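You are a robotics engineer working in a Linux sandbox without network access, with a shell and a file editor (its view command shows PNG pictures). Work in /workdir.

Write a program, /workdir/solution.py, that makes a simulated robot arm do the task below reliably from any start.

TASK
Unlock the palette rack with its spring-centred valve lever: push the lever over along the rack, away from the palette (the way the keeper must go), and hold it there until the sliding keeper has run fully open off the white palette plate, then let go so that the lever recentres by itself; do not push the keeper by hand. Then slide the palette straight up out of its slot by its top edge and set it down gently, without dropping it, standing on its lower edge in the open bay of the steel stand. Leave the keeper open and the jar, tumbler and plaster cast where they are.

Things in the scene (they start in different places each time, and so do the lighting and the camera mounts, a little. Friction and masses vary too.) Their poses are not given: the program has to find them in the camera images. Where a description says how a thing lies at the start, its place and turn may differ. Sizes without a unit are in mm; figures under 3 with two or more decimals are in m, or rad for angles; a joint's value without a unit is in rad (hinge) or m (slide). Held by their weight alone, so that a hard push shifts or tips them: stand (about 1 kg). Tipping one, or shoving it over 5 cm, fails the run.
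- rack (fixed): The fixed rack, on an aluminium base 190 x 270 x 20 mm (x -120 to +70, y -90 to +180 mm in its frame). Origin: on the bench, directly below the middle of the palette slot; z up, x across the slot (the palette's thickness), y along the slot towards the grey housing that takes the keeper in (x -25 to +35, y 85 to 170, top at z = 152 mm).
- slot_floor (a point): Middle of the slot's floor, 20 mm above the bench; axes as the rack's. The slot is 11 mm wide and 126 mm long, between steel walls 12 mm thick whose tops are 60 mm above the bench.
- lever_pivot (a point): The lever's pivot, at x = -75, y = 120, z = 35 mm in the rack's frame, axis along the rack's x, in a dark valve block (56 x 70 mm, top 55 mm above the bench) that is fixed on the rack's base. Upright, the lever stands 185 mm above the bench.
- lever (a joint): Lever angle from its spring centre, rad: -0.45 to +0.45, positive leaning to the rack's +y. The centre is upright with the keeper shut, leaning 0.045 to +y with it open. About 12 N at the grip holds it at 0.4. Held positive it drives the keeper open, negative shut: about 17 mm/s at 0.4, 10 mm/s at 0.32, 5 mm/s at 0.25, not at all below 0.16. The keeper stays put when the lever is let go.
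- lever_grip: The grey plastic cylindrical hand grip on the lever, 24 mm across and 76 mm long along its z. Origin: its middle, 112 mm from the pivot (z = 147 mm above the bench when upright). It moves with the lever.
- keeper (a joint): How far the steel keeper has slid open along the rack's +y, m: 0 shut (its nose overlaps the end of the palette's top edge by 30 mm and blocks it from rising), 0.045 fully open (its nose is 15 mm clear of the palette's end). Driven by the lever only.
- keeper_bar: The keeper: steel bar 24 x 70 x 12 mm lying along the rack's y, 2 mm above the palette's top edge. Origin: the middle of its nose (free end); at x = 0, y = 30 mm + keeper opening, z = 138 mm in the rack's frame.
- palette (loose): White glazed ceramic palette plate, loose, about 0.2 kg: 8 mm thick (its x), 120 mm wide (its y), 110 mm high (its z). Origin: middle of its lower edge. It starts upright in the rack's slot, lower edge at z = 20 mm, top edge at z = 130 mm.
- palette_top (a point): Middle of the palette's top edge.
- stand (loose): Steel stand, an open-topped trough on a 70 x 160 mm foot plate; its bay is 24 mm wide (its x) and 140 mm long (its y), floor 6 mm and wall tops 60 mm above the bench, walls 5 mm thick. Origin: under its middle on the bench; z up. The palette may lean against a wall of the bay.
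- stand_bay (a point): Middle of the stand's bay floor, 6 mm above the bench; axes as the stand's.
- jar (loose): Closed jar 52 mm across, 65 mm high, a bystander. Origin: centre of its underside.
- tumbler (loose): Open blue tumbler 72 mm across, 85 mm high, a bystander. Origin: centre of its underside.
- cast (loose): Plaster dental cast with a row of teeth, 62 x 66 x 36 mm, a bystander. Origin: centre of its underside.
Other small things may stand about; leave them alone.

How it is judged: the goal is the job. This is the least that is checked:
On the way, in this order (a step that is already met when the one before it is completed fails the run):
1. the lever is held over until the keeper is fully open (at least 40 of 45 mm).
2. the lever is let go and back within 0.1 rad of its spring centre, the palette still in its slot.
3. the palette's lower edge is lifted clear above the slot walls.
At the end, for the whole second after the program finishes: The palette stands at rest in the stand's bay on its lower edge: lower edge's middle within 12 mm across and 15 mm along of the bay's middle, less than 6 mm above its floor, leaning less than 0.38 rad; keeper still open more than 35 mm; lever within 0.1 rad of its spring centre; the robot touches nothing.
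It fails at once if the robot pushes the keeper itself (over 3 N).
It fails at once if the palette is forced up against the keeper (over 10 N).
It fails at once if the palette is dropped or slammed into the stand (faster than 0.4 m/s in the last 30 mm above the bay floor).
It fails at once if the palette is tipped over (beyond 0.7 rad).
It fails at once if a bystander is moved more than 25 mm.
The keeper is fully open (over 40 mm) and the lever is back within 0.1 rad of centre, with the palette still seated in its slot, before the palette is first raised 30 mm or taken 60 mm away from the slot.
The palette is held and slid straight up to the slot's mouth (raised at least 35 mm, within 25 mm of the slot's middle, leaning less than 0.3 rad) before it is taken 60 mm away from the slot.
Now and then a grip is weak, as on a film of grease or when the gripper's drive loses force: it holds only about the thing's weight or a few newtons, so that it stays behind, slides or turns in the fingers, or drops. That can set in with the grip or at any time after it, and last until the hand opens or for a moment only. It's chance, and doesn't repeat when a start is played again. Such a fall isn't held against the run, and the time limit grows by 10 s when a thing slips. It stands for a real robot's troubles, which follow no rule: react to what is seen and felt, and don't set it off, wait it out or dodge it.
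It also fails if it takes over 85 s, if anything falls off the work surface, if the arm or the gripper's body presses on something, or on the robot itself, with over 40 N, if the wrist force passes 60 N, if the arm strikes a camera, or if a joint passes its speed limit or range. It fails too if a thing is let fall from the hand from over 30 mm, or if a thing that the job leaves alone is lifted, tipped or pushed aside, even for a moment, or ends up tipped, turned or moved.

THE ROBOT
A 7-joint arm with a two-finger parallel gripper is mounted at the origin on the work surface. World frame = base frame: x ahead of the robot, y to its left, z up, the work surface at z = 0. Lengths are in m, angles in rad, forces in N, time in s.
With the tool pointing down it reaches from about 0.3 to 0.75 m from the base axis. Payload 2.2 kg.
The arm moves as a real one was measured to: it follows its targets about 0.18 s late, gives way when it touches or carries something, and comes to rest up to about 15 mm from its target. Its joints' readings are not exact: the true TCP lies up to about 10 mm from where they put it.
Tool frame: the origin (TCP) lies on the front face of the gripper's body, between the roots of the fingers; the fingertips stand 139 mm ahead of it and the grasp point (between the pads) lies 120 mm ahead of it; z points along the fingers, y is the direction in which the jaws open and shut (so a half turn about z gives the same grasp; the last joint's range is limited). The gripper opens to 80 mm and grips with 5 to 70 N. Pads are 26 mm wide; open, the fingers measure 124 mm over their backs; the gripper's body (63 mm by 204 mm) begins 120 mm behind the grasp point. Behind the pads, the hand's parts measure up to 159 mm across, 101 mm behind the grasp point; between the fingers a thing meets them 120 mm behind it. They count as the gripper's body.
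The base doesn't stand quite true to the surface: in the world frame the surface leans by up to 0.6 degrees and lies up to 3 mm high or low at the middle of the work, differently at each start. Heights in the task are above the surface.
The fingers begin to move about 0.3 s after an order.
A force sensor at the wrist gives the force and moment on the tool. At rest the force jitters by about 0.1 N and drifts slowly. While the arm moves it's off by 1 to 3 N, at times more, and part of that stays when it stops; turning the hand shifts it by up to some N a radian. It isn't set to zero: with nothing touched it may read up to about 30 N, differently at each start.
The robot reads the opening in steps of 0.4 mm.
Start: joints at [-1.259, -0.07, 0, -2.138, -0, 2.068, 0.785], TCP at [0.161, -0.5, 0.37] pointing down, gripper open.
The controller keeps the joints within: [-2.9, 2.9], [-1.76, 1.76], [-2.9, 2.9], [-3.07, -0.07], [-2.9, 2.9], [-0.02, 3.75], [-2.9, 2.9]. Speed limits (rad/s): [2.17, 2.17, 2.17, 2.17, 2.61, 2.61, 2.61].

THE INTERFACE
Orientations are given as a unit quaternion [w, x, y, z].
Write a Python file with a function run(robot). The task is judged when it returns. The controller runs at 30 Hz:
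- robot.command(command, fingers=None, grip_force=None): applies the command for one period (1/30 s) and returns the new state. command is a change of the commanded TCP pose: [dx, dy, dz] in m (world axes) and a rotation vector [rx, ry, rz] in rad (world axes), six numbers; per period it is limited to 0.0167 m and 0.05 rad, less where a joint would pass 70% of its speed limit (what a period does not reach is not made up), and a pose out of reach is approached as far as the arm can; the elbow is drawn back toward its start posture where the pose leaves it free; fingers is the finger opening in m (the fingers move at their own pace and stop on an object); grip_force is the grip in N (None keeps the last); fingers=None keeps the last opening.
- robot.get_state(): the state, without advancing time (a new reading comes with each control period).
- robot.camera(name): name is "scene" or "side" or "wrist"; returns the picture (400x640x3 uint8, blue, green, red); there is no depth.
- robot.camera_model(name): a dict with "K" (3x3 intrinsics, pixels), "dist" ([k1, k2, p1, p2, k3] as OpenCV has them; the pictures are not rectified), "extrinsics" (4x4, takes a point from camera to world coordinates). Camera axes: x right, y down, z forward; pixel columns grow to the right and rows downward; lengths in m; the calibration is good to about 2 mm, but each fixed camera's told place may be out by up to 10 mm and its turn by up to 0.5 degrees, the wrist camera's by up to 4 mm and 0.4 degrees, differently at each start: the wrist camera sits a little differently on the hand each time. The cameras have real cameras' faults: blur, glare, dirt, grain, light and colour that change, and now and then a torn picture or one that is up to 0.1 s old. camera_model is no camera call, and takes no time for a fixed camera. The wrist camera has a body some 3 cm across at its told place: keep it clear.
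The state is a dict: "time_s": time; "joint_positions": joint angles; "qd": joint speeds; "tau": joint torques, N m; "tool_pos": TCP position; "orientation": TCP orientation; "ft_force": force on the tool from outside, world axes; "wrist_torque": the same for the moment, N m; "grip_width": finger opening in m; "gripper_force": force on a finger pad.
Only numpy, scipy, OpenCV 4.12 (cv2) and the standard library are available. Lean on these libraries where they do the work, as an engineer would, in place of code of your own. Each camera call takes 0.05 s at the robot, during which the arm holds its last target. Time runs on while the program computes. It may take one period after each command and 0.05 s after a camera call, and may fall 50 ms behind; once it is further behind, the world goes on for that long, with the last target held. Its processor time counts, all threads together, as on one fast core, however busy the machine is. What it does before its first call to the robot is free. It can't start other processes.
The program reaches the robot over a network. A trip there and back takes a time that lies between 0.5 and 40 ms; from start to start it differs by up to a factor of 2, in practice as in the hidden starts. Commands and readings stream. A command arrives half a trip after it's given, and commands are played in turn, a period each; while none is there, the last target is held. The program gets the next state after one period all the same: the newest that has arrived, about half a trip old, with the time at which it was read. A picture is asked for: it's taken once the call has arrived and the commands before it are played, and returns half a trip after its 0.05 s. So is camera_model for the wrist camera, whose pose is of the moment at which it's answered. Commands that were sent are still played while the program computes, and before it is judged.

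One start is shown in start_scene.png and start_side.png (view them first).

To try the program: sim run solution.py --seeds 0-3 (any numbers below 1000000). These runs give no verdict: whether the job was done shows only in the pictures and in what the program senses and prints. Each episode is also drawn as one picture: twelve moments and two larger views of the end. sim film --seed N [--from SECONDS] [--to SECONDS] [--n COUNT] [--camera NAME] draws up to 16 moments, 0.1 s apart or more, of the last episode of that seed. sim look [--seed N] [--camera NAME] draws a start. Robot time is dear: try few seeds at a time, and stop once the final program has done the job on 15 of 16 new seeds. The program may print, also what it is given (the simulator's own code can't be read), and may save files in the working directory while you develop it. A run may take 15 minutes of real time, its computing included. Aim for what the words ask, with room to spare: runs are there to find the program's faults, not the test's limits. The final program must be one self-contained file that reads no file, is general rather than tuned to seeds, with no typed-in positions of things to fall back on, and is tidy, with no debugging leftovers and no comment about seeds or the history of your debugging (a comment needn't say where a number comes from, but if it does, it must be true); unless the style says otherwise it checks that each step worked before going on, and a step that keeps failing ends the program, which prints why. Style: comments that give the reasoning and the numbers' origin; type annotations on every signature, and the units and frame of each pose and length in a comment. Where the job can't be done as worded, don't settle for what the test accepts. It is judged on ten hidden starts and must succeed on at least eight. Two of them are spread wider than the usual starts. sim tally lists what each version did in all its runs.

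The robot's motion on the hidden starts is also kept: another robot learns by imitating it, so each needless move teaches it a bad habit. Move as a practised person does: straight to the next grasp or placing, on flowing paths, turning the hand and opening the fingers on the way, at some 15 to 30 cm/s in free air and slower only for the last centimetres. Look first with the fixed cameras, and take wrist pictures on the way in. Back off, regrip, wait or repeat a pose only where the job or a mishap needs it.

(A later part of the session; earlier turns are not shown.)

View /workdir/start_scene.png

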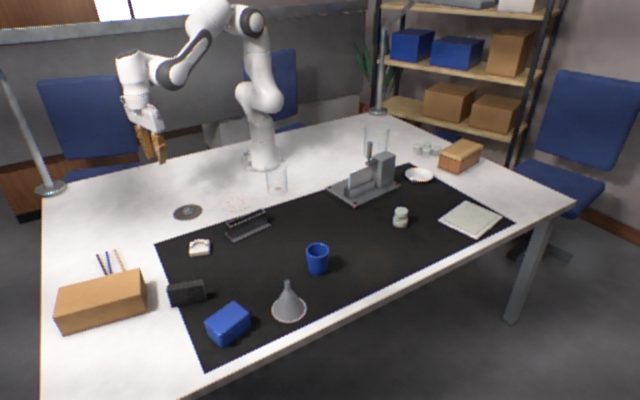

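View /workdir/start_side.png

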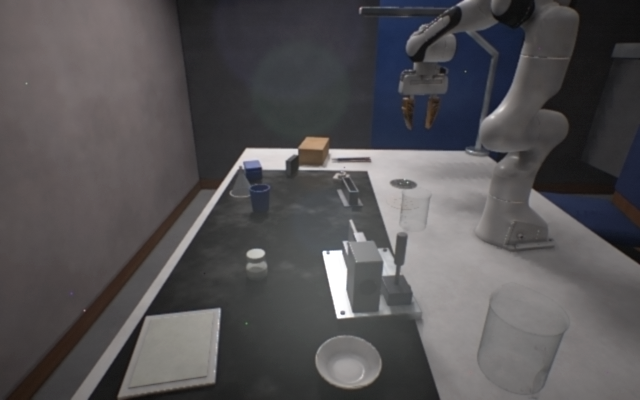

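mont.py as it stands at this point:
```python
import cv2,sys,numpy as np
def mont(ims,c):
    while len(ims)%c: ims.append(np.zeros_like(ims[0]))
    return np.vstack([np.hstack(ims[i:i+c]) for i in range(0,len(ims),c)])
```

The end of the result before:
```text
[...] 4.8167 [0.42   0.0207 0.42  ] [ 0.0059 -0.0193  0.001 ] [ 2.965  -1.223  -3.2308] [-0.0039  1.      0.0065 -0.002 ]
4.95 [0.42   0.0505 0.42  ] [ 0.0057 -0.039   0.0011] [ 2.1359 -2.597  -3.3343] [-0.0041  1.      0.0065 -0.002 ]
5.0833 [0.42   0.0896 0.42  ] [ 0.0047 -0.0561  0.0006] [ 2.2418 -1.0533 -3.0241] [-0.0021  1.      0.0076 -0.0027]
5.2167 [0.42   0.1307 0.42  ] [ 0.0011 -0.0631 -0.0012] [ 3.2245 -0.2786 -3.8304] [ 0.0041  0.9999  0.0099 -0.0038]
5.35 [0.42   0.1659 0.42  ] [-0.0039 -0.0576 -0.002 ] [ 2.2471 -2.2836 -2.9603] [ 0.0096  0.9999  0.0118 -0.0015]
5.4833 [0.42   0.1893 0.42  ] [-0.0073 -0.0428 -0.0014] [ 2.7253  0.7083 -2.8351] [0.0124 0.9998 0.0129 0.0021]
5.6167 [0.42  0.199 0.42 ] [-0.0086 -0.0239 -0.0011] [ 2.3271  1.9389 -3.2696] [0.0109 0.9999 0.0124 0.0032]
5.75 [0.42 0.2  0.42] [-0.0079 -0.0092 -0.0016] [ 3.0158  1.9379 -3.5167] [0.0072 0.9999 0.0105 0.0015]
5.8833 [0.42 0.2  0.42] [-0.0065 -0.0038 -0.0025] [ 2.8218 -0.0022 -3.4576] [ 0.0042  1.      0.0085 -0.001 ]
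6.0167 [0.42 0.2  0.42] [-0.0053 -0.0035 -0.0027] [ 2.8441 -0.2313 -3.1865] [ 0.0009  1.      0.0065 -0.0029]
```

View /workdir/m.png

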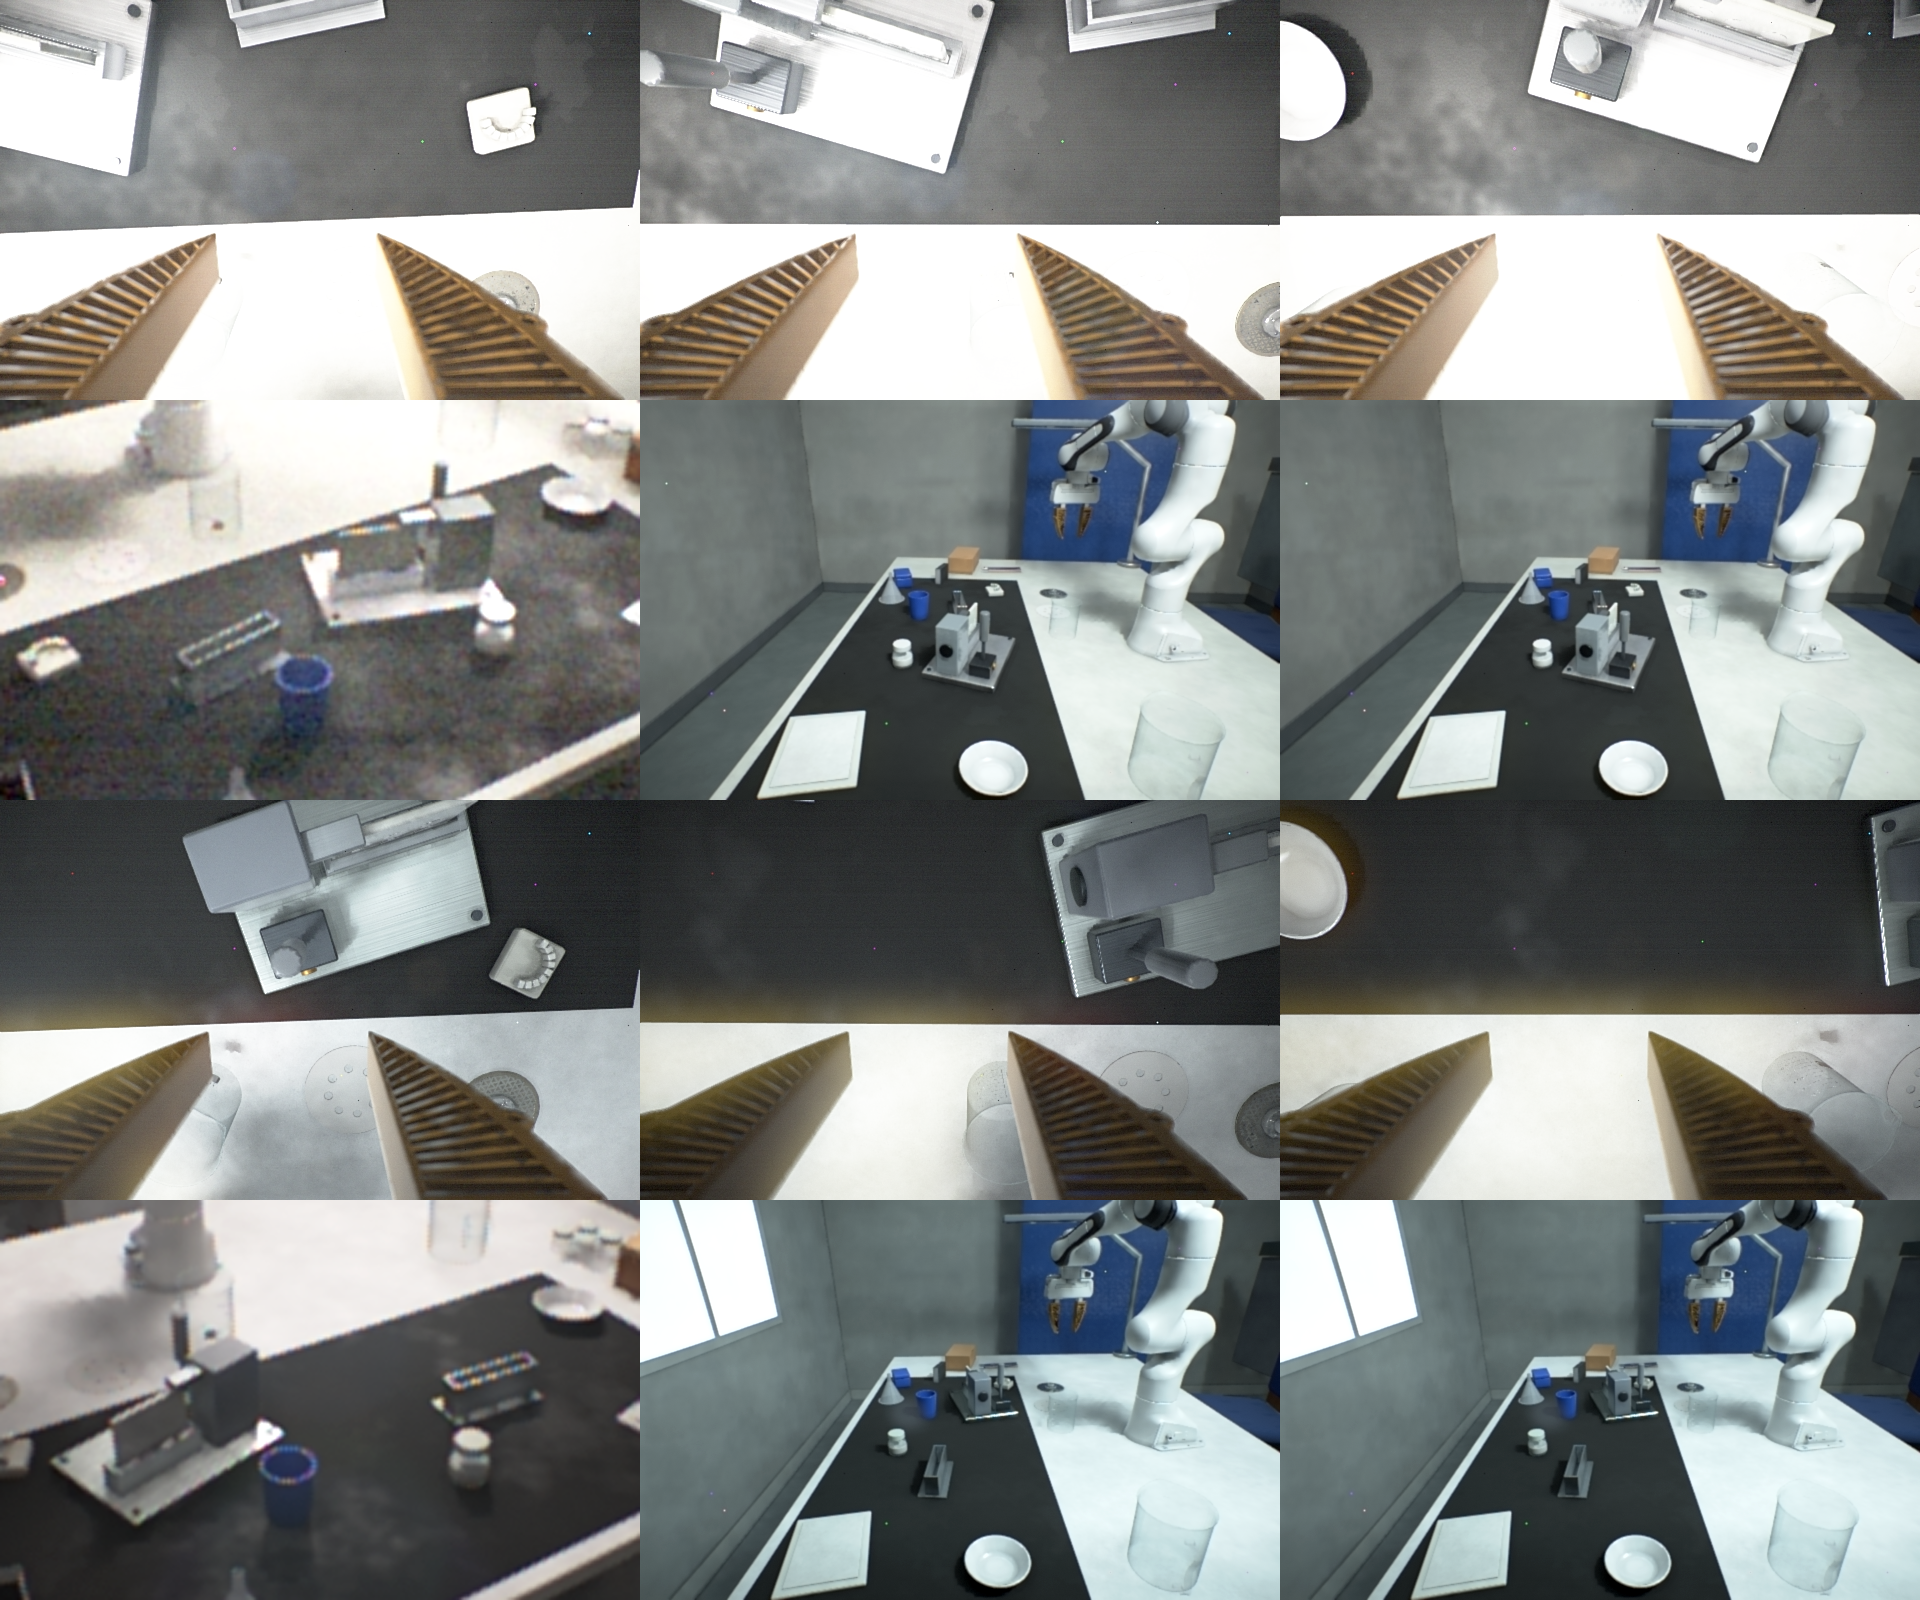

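```bash
cd /workdir; cat > collect2.py <<'E'
import numpy as np, pickle, time
def run(robot):
    D=dict(pics=[])
    for n in ['scene','side']*3+['wrist']:
        im=robot.camera(n); m=robot.camera_model(n)
        D['pics'].append(dict(name=n,im=im,m=m,s=robot.get_state()))
    f=f'data/f_{time.time_ns()}.pkl'
    pickle.dump(D,open(f,'wb')); print(f)
E
sim run collect2.py --seeds 0-19 > f.log; grep -E "^seed.*ran|data/" f.log | paste - - | while read a s b c d f; do mv $f data/f$(printf %02d ${s%:}).pkl; done; ls data; head -5 f.log
python3 -c "
from mont import *
import pickle,glob
from scipy.spatial.transform import Rotation as R
np.set_printoptions(precision=4,suppress=True,linewidth=200)
F=sorted(glob.glob('data/c_*'))
D=pickle.load(open(F[0],'rb'));E=pickle.load(open(F[1],'rb'))
p=D['pics'][4];T=np.eye(4);T[:3,:3]=R.from_quat(p['s']['orientation'],scalar_first=True).as_matrix();T[:3,3]=p['s']['tool_pos']
print(np.linalg.inv(T)@p['m']['extrinsics'])
up=lambda a:cv2.resize(a,None,fx=2.5,fy=2.5,interpolation=cv2.INTER_CUBIC)
cv2.imwrite('m.png',np.vstack([up(D['pics'][6]['im']),up(E['pics'][5]['im'][:220])]))
"
```

View /workdir/m.png

```text
c_1799220028977626070.pkl
c_1799220029053594141.pkl
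f00.pkl
f01.pkl
f02.pkl
f03.pkl
f04.pkl
f05.pkl
f06.pkl
f07.pkl
f08.pkl
f09.pkl
f10.pkl
f11.pkl
f12.pkl
f13.pkl
f14.pkl
f15.pkl
f16.pkl
f17.pkl
f18.pkl
f19.pkl
seed 0: ran (1.77 s)
  peaks (forces smoothed over 0.04 s; joint_speed as a share of its limit): {'wrist_N': 0.09, 'joint_speed': 0.0}
  printed:
    data/f_1799220138961720383.pkl
seed 1: ran (1.79 s)
[[ 0.0007 -0.97   -0.243   0.0713]
 [ 1.      0.0005  0.001   0.0188]
 [-0.0009 -0.243   0.97   -0.0465]
 [ 0.      0.      0.      1.    ]]
```

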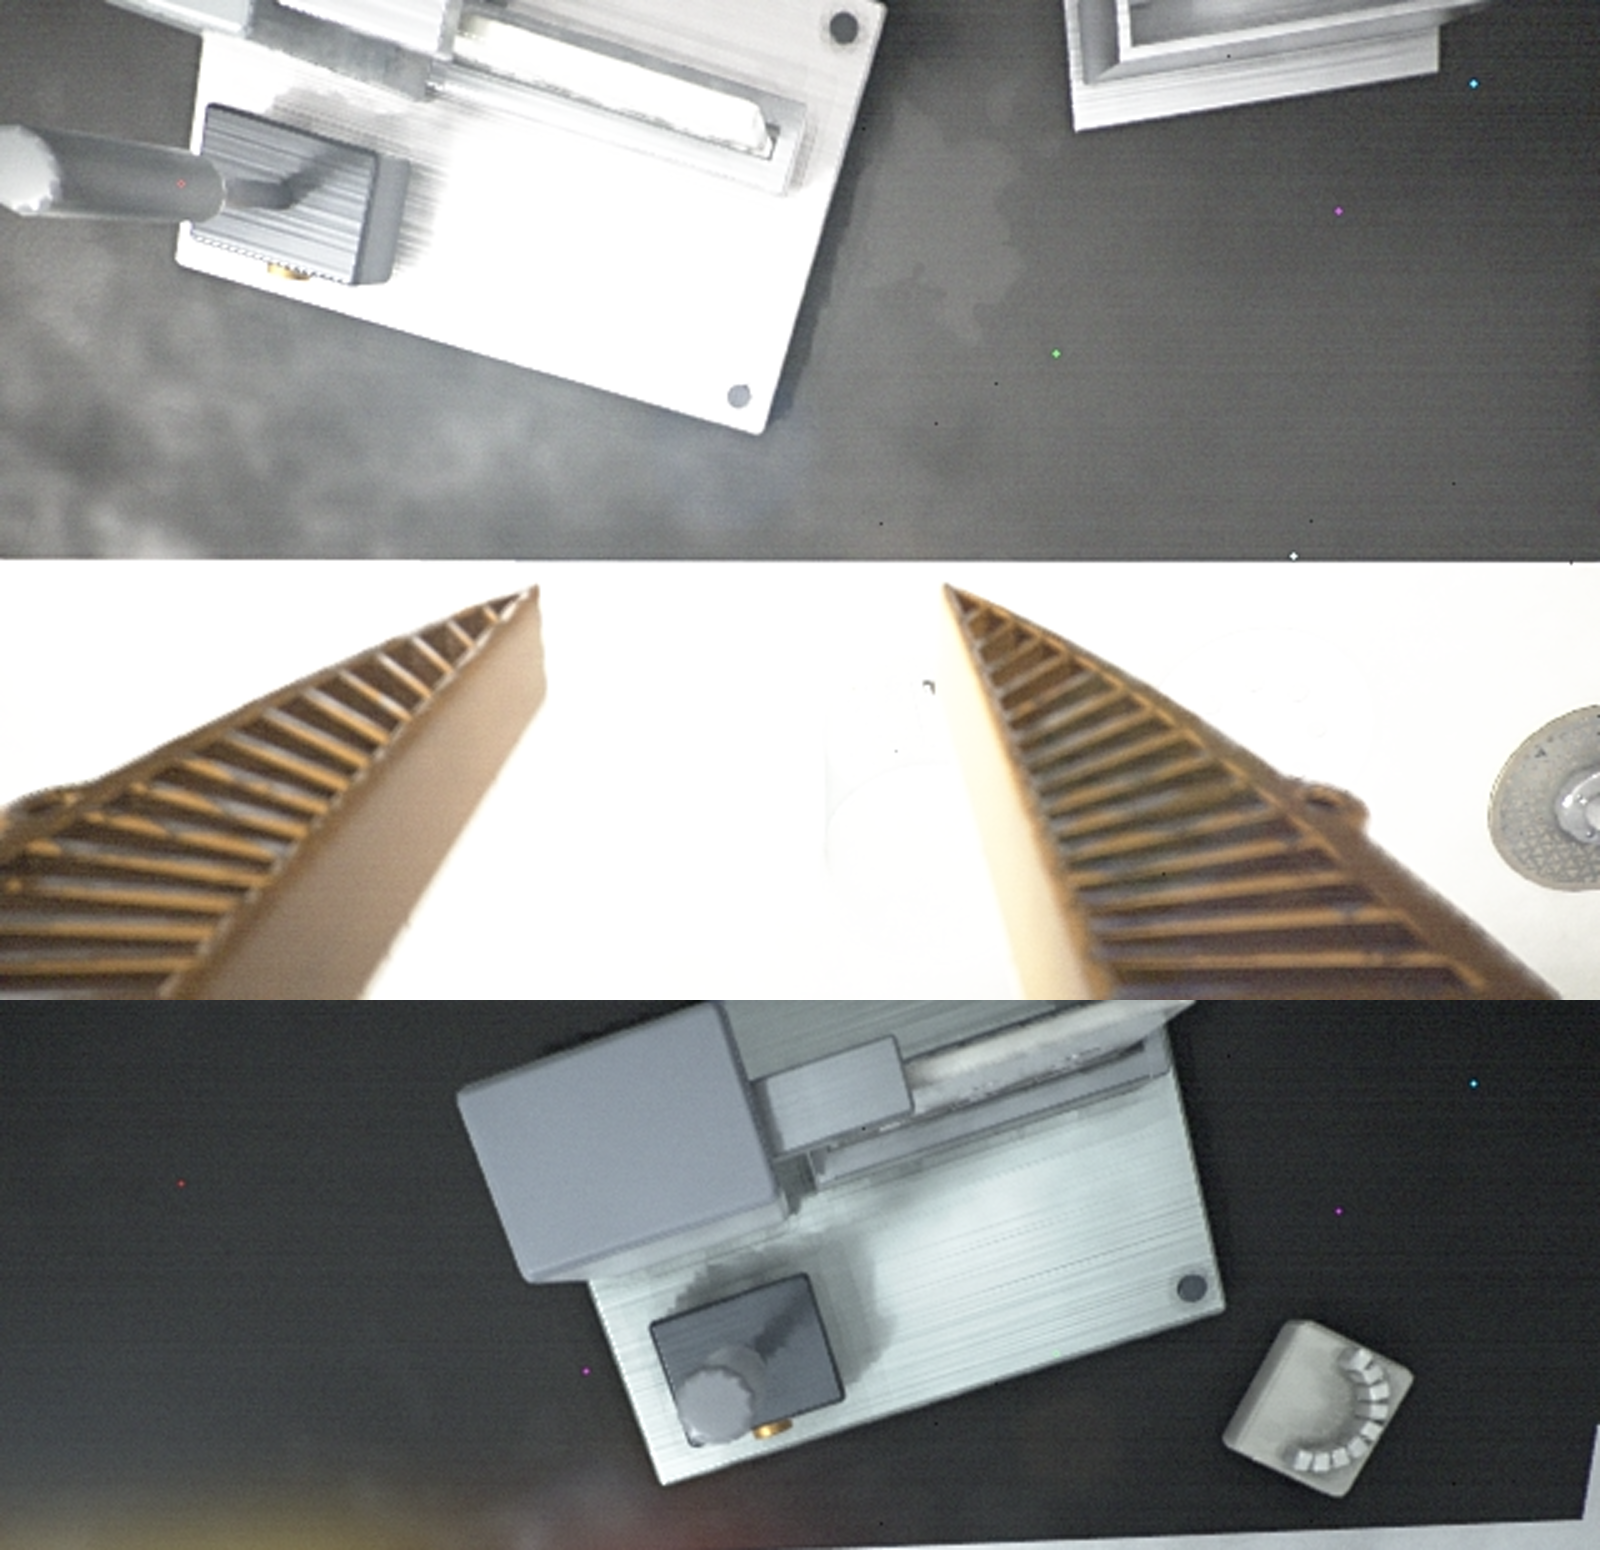

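```bash
cd /workdir; cat > vis.py <<'E'
from __future__ import annotations
import itertools
from dataclasses import dataclass
import cv2, numpy as np
from scipy import ndimage
from scipy.spatial.transform import Rotation
cv2.setNumThreads(1)
def pose(xyz=(0,0,0), rotvec=(0,0,0)):
    T=np.eye(4); T[:3,:3]=Rotation.from_rotvec(rotvec).as_matrix(); T[:3,3]=xyz; return T
def apply(T,p): return np.asarray(p)@T[:3,:3].T+T[:3,3]
def box(x0,x1,y0,y1,z0,z1): return np.array([[x0,y0,z0],[x1,y1,z1]])/1000
class Shape:
    def __init__(self, solids, rims=(), screens=(), step=0.006):
        self.blocks=np.array(list(solids)+list(screens))
        P=[];D=[]
        for b in list(solids)+list(rims):
            for ax in range(3):
                L=b[1,ax]-b[0,ax]; n=int(L/step)
                if n<2: continue
                o=[a for a in range(3) if a!=ax]
                for u,v in itertools.product(set(b[:,o[0]]),set(b[:,o[1]])):
                    p=np.empty((n,3)); p[:,ax]=b[0,ax]+L*(np.arange(n)+.5)/n; p[:,o]=u,v
                    P.append(p); D.append(np.tile(np.eye(3)[ax],(n,1)))
        self.points=np.vstack(P); self.dirs=np.vstack(D)
    def seen_from(self, eye):
        p=self.points[:,None,:]; ray=eye-p; ray=np.where(np.abs(ray)<1e-9,1e-9,ray)
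        a=(self.blocks[:,0]+2e-4-p)/ray; b=(self.blocks[:,1]-2e-4-p)/ray
        near=np.minimum(a,b).max(2); far=np.maximum(a,b).min(2)
        keep=~((near<far)&(far>0)).any(1)
        return self.points[keep], self.dirs[keep]
def rack_shape(step):
    return Shape([box(-120,70,-90,180,0,20),box(-25,35,85,170,20,152),box(-103,-47,85,155,20,55),box(-17.5,17.5,-75,75,20,60),
                  box(-4,4,-60,60,60,130),box(-12,12,30,85,132,144),box(-85,-65,110,130,109,185)],step=step)
def stand_shape(step):
    return Shape([box(-35,35,-80,80,0,6),box(-17,17,-75,75,6,60)],[box(-12,12,-70,70,60,60)],step=step)
NB=12
class View:
    def __init__(self, im, m, T=None):
        self.K=m['K']; self.T=m['extrinsics'] if T is None else T
        self.col=cv2.undistort(im,m['K'],m['dist'])
        g=cv2.cvtColor(self.col,cv2.COLOR_BGR2GRAY).astype(np.float32)
        g=cv2.GaussianBlur(np.sqrt(g+10),(0,0),0.8)
        self.gx=cv2.Sobel(g,cv2.CV_32F,1,0,scale=1/8); self.gy=cv2.Sobel(g,cv2.CV_32F,0,1,scale=1/8)
        self.floor=max(0.08,3*float(np.median(np.abs(self.gy[::4,::4]))))
    def project(self,p):
        c=(p-self.T[:3,3])@self.T[:3,:3]@self.K.T
        return c[...,:2]/c[...,2:]
    def channels(self, slack):
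        out=[]
        k=cv2.getStructuringElement(cv2.MORPH_ELLIPSE,(2*slack+1,)*2)
        for a in np.arange(NB)*np.pi/NB:
            c,s=float(np.cos(a)),float(np.sin(a))
            e=np.maximum(np.abs(c*self.gx+s*self.gy)-1.5*np.abs(c*self.gy-s*self.gx),0)
            e=cv2.dilate(e/(e+self.floor),k)
            e=e-0.7*cv2.blur(e,(25,25))
            e[[0,-1]]=0; e[:,[0,-1]]=0
            out.append(e)
        return np.array(out)
    def edges(self,shape,T):
        p,d=shape.seen_from(apply(np.linalg.inv(T),self.T[:3,3]))
        p=apply(T,p); uv=self.project(p); t=self.project(p+1e-3*d@T[:3,:3].T)-uv
        L=np.linalg.norm(t,axis=1)
        return p,uv,t[:,::-1]*(1,-1)/L[:,None],L
def score(view,ch,shape,T,shifts):
    p,uv,n,L=view.edges(shape,T)
    b=np.round(np.arctan2(n[:,1],n[:,0])*NB/np.pi).astype(np.int32)%NB
    M=view.T[:3,:3]@view.K.T
    c=((p-view.T[:3,3])@M).astype(np.float32).T[:,:,None]; s=(shifts@M).astype(np.float32).T[:,None,:]
    w=1/(c[2]+s[2]); h,wd=ch.shape[1:]
    u=np.clip((c[0]+s[0])*w+.5,0,wd-1).astype(np.int32); v=np.clip((c[1]+s[1])*w+.5,0,h-1).astype(np.int32)
    return (L/L.sum()).astype(np.float32)@ch.ravel().take((b[:,None]*h+v)*wd+u)
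STEP=0.007; TILE=36
def search(views,chs,shape,yaws):
    xs=0.27+STEP*np.arange(2*TILE); ys=STEP*(np.arange(4*TILE)-2*TILE)
    off=STEP*(np.arange(TILE)-TILE//2)
    shifts=np.array([(a,b,0) for a in off for b in off])
    S=np.zeros((len(views),len(yaws),len(xs),len(ys)),np.float32)
    for k,(v,ch) in enumerate(zip(views,chs)):
        for a,yaw in enumerate(yaws):
            for i in range(0,len(xs),TILE):
                for j in range(0,len(ys),TILE):
                    S[k,a,i:i+TILE,j:j+TILE]=score(v,ch,shape,pose((xs[i+TILE//2],ys[j+TILE//2],0),(0,0,yaw)),shifts).reshape(TILE,TILE)
    return S,xs,ys
def draw(view,shape,T,im,sc=1,col=(0,255,0)):
    for q in view.edges(shape,T)[1]: cv2.circle(im,tuple(np.round((q+.5)*sc-.5).astype(int).tolist()),1,col,-1)
E
cat > t1.py <<'E'
from vis import *; from mont import *; import pickle,glob,time
ims=[]
for f in sorted(glob.glob('data/f*.pkl')):
    D=pickle.load(open(f,'rb')); t0=time.process_time()
    V=[View(np.mean([p['im'] for p in D['pics'] if p['name']==n],0).astype(np.uint8),[p for p in D['pics'] if p['name']==n][0]['m']) for n in('scene','side')]
    C=[v.channels(1) for v in V]; out=[cv2.resize(v.col,None,fx=2,fy=2) for v in V]; rack=None; txt=''
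    for sh,yaws in((rack_shape(.02),np.radians(np.arange(-60,61,6))),(stand_shape(.016),np.radians(np.arange(-90,90,7.5)))):
        S,xs,ys=search(V,C,sh,yaws)
        J=ndimage.uniform_filter(ndimage.maximum_filter(S,(1,1,5,5)).mean(0),(1,3,3))
        X,Y=np.meshgrid(xs,ys,indexing='ij')
        if rack is not None:
            l=apply(np.linalg.inv(rack),np.dstack([X,Y,0*X])); J[:,(l[...,0]>-.15)&(l[...,0]<.1)&(l[...,1]>-.12)&(l[...,1]<.21)]=0
        a,i,j=np.unravel_index(J.argmax(),J.shape); T=pose((xs[i],ys[j],0),(0,0,yaws[a]))
        J2=J[:,np.hypot(X-xs[i],Y-ys[j])>.06].max()
        txt+=f' | {xs[i]:.3f} {ys[j]:.3f} {np.degrees(yaws[a]):4.0f} s={J.max():.2f} 2nd={J2:.2f} {S[:,a,i-2:i+3,j-2:j+3].max((1,2)).round(2)}'
        rack=T
        for v,o in zip(V,out): draw(v,sh,T,o,2)
    print(f,txt,round(time.process_time()-t0,2))
    ims.append(np.hstack([out[0][260:560,380:900],out[1][300:700,400:900][::1][20:320+60][:300]]))
cv2.imwrite('m.png',mont(ims[:12],2));cv2.imwrite('m2.png',mont(ims[12:],2))
E
OMP_NUM_THREADS=1 python3 t1.py
```

View /workdir/m.png

```text
data/f00.pkl  | 0.543 0.077  -18 s=0.44 2nd=0.22 [0.43 0.49] | 0.592 -0.203    7 s=0.34 2nd=0.28 [0.4  0.29] 1.8
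data/f01.pkl  | 0.550 -0.294   18 s=0.43 2nd=0.26 [0.44 0.43] | 0.641 0.217   -7 s=0.49 2nd=0.31 [0.47 0.52] 1.94
data/f02.pkl  | 0.494 0.252  -12 s=0.47 2nd=0.24 [0.5  0.45] | 0.662 -0.126  -15 s=0.45 2nd=0.32 [0.4 0.5] 1.61
data/f03.pkl  | 0.501 -0.308    0 s=0.47 2nd=0.27 [0.47 0.47] | 0.655 0.063  -15 s=0.47 2nd=0.30 [0.43 0.51] 1.84
data/f04.pkl  | 0.550 0.273  -12 s=0.45 2nd=0.29 [0.46 0.44] | 0.613 -0.196  -15 s=0.46 2nd=0.30 [0.47 0.45] 1.8
data/f05.pkl  | 0.571 -0.315   -6 s=0.46 2nd=0.28 [0.43 0.49] | 0.585 0.105  -22 s=0.43 2nd=0.29 [0.38 0.49] 1.8
data/f06.pkl  | 0.522 0.126   -6 s=0.48 2nd=0.29 [0.44 0.52] | 0.592 -0.175   -7 s=0.47 2nd=0.29 [0.46 0.48] 1.84
data/f07.pkl  | 0.543 -0.217  -12 s=0.48 2nd=0.29 [0.49 0.47] | 0.508 0.238   15 s=0.45 2nd=0.32 [0.4  0.49] 1.79
data/f08.pkl  | 0.487 0.147   12 s=0.47 2nd=0.26 [0.52 0.47] | 0.571 -0.224   -7 s=0.48 2nd=0.30 [0.45 0.54] 1.45
data/f09.pkl  | 0.557 -0.112   12 s=0.45 2nd=0.28 [0.46 0.44] | 0.669 0.098   15 s=0.51 2nd=0.34 [0.5  0.53] 1.25
data/f10.pkl  | 0.522 0.091  -12 s=0.50 2nd=0.24 [0.5 0.5] | 0.585 -0.259   15 s=0.46 2nd=0.30 [0.49 0.44] 1.18
data/f11.pkl  | 0.543 0.105  -18 s=0.45 2nd=0.23 [0.46 0.44] | 0.634 -0.189  -15 s=0.45 2nd=0.29 [0.45 0.45] 1.24
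data/f12.pkl  | 0.592 -0.154  -12 s=0.50 2nd=0.29 [0.51 0.49] | 0.480 0.252  -15 s=0.50 2nd=0.32 [0.48 0.54] 1.18
data/f13.pkl  | 0.536 -0.105   -6 s=0.50 2nd=0.26 [0.49 0.51] | 0.655 0.245  -22 s=0.47 2nd=0.31 [0.42 0.52] 1.53
data/f14.pkl  | 0.676 -0.119   12 s=0.49 2nd=0.24 [0.46 0.52] | 0.655 0.252    7 s=0.47 2nd=0.28 [0.41 0.53] 1.25
data/f15.pkl  | 0.522 0.224  -18 s=0.46 2nd=0.25 [0.48 0.44] | 0.515 -0.245   -7 s=0.47 2nd=0.30 [0.51 0.43] 1.7
data/f16.pkl  | 0.634 -0.189   -6 s=0.50 2nd=0.27 [0.49 0.52] | 0.494 0.273   15 s=0.45 2nd=0.30 [0.39 0.51] 1.74
data/f17.pkl  | 0.550 0.252   -6 s=0.46 2nd=0.22 [0.45 0.48] | 0.473 -0.168    7 s=0.42 2nd=0.31 [0.4  0.45] 1.71
data/f18.pkl  | 0.585 -0.084  -12 s=0.47 2nd=0.26 [0.47 0.46] | 0.627 0.210    7 s=0.43 2nd=0.29 [0.4  0.45] 1.21
data/f19.pkl  | 0.564 -0.273  -12 s=0.49 2nd=0.32 [0.48 0.52] | 0.648 0.203    0 s=0.49 2nd=0.33 [0.4  0.58] 1.36
```

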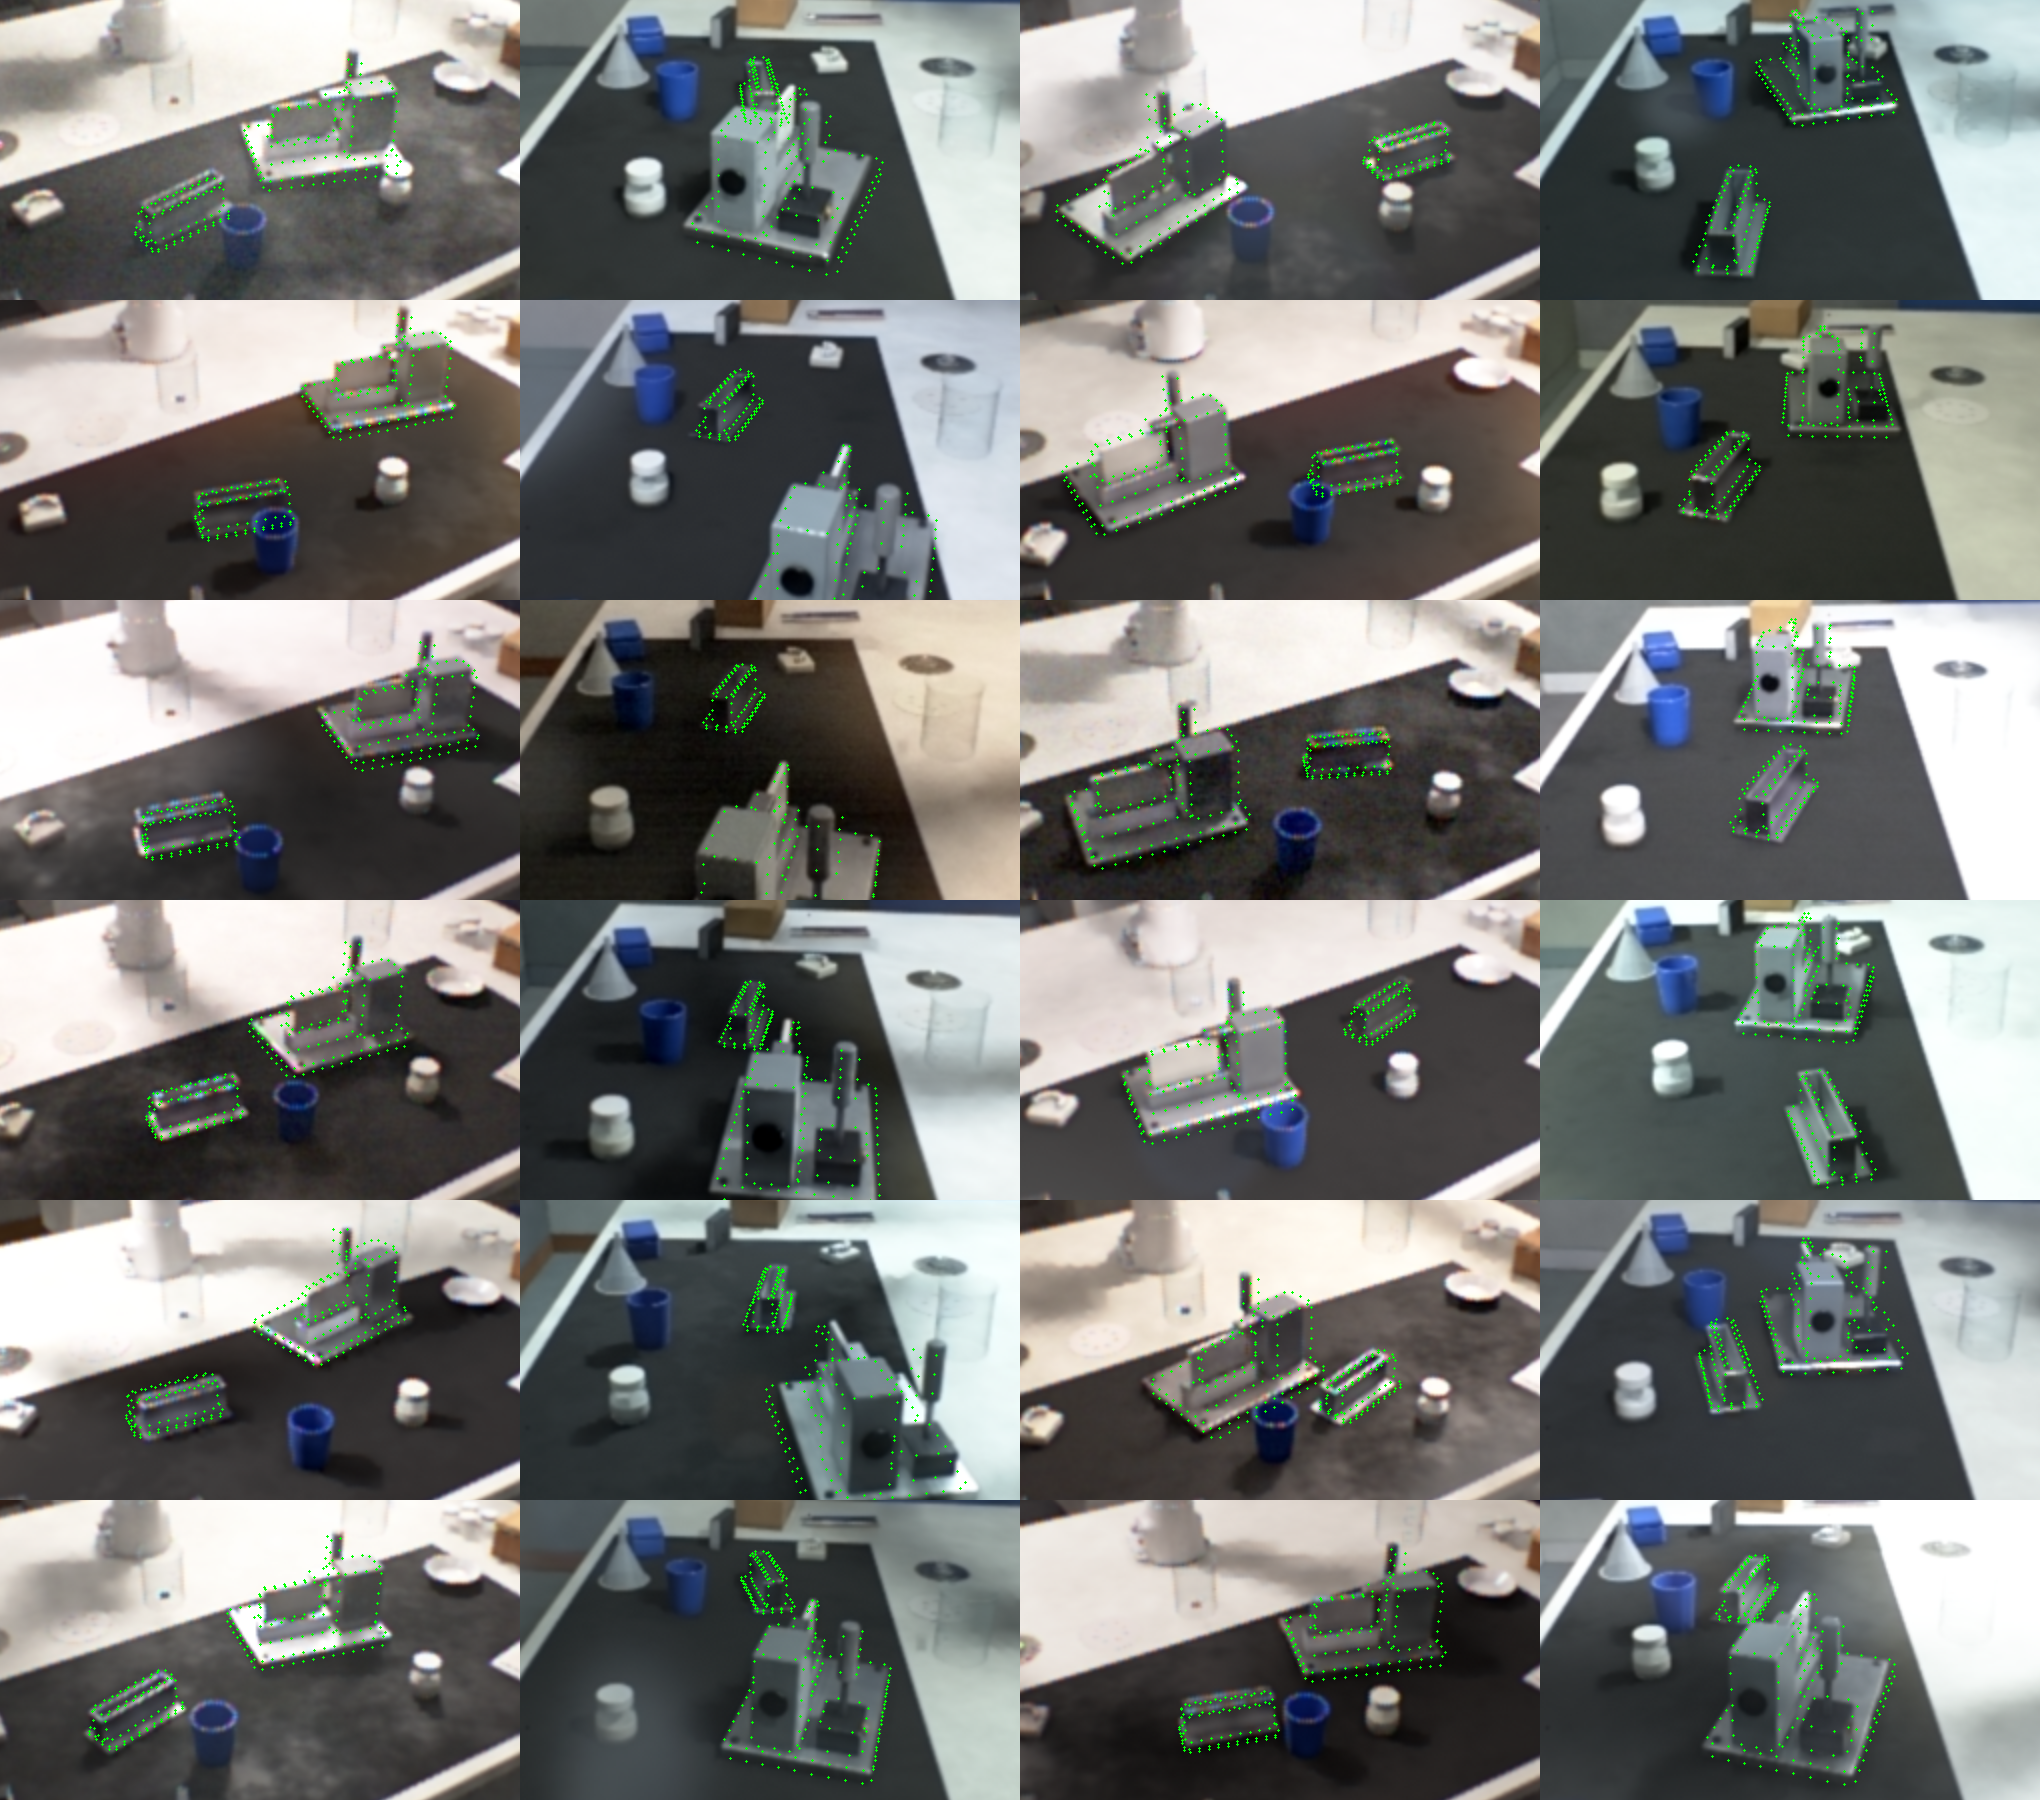

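```bash
cd /workdir; cat > t2.py <<'E'
from vis import *; from mont import *; import pickle,glob
ims=[]
for f in sorted(glob.glob('data/f*.pkl')):
    p=pickle.load(open(f,'rb'))['pics'][-1]; ims.append(cv2.undistort(p['im'],p['m']['K'],p['m']['dist']))
a=mont([i[190:] for i in ims[:12]],3)
b=cv2.resize(np.median(ims,0).astype(np.uint8)[190:],None,fx=3,fy=3,interpolation=cv2.INTER_CUBIC)
for x in range(0,640,20): cv2.putText(b,str(x),(x*3,12),0,.4,(255,0,0)); cv2.line(b,(x*3+1,0),(x*3+1,630),(255,200,0),1)
for y in range(200,400,20): cv2.putText(b,str(y),(0,(y-190)*3),0,.4,(255,0,0)); cv2.line(b,(0,(y-190)*3+1),(1920,(y-190)*3+1),(255,200,0),1)
cv2.imwrite('m.png',np.vstack([a,b]))
E
python3 t2.py
```

View /workdir/m.png

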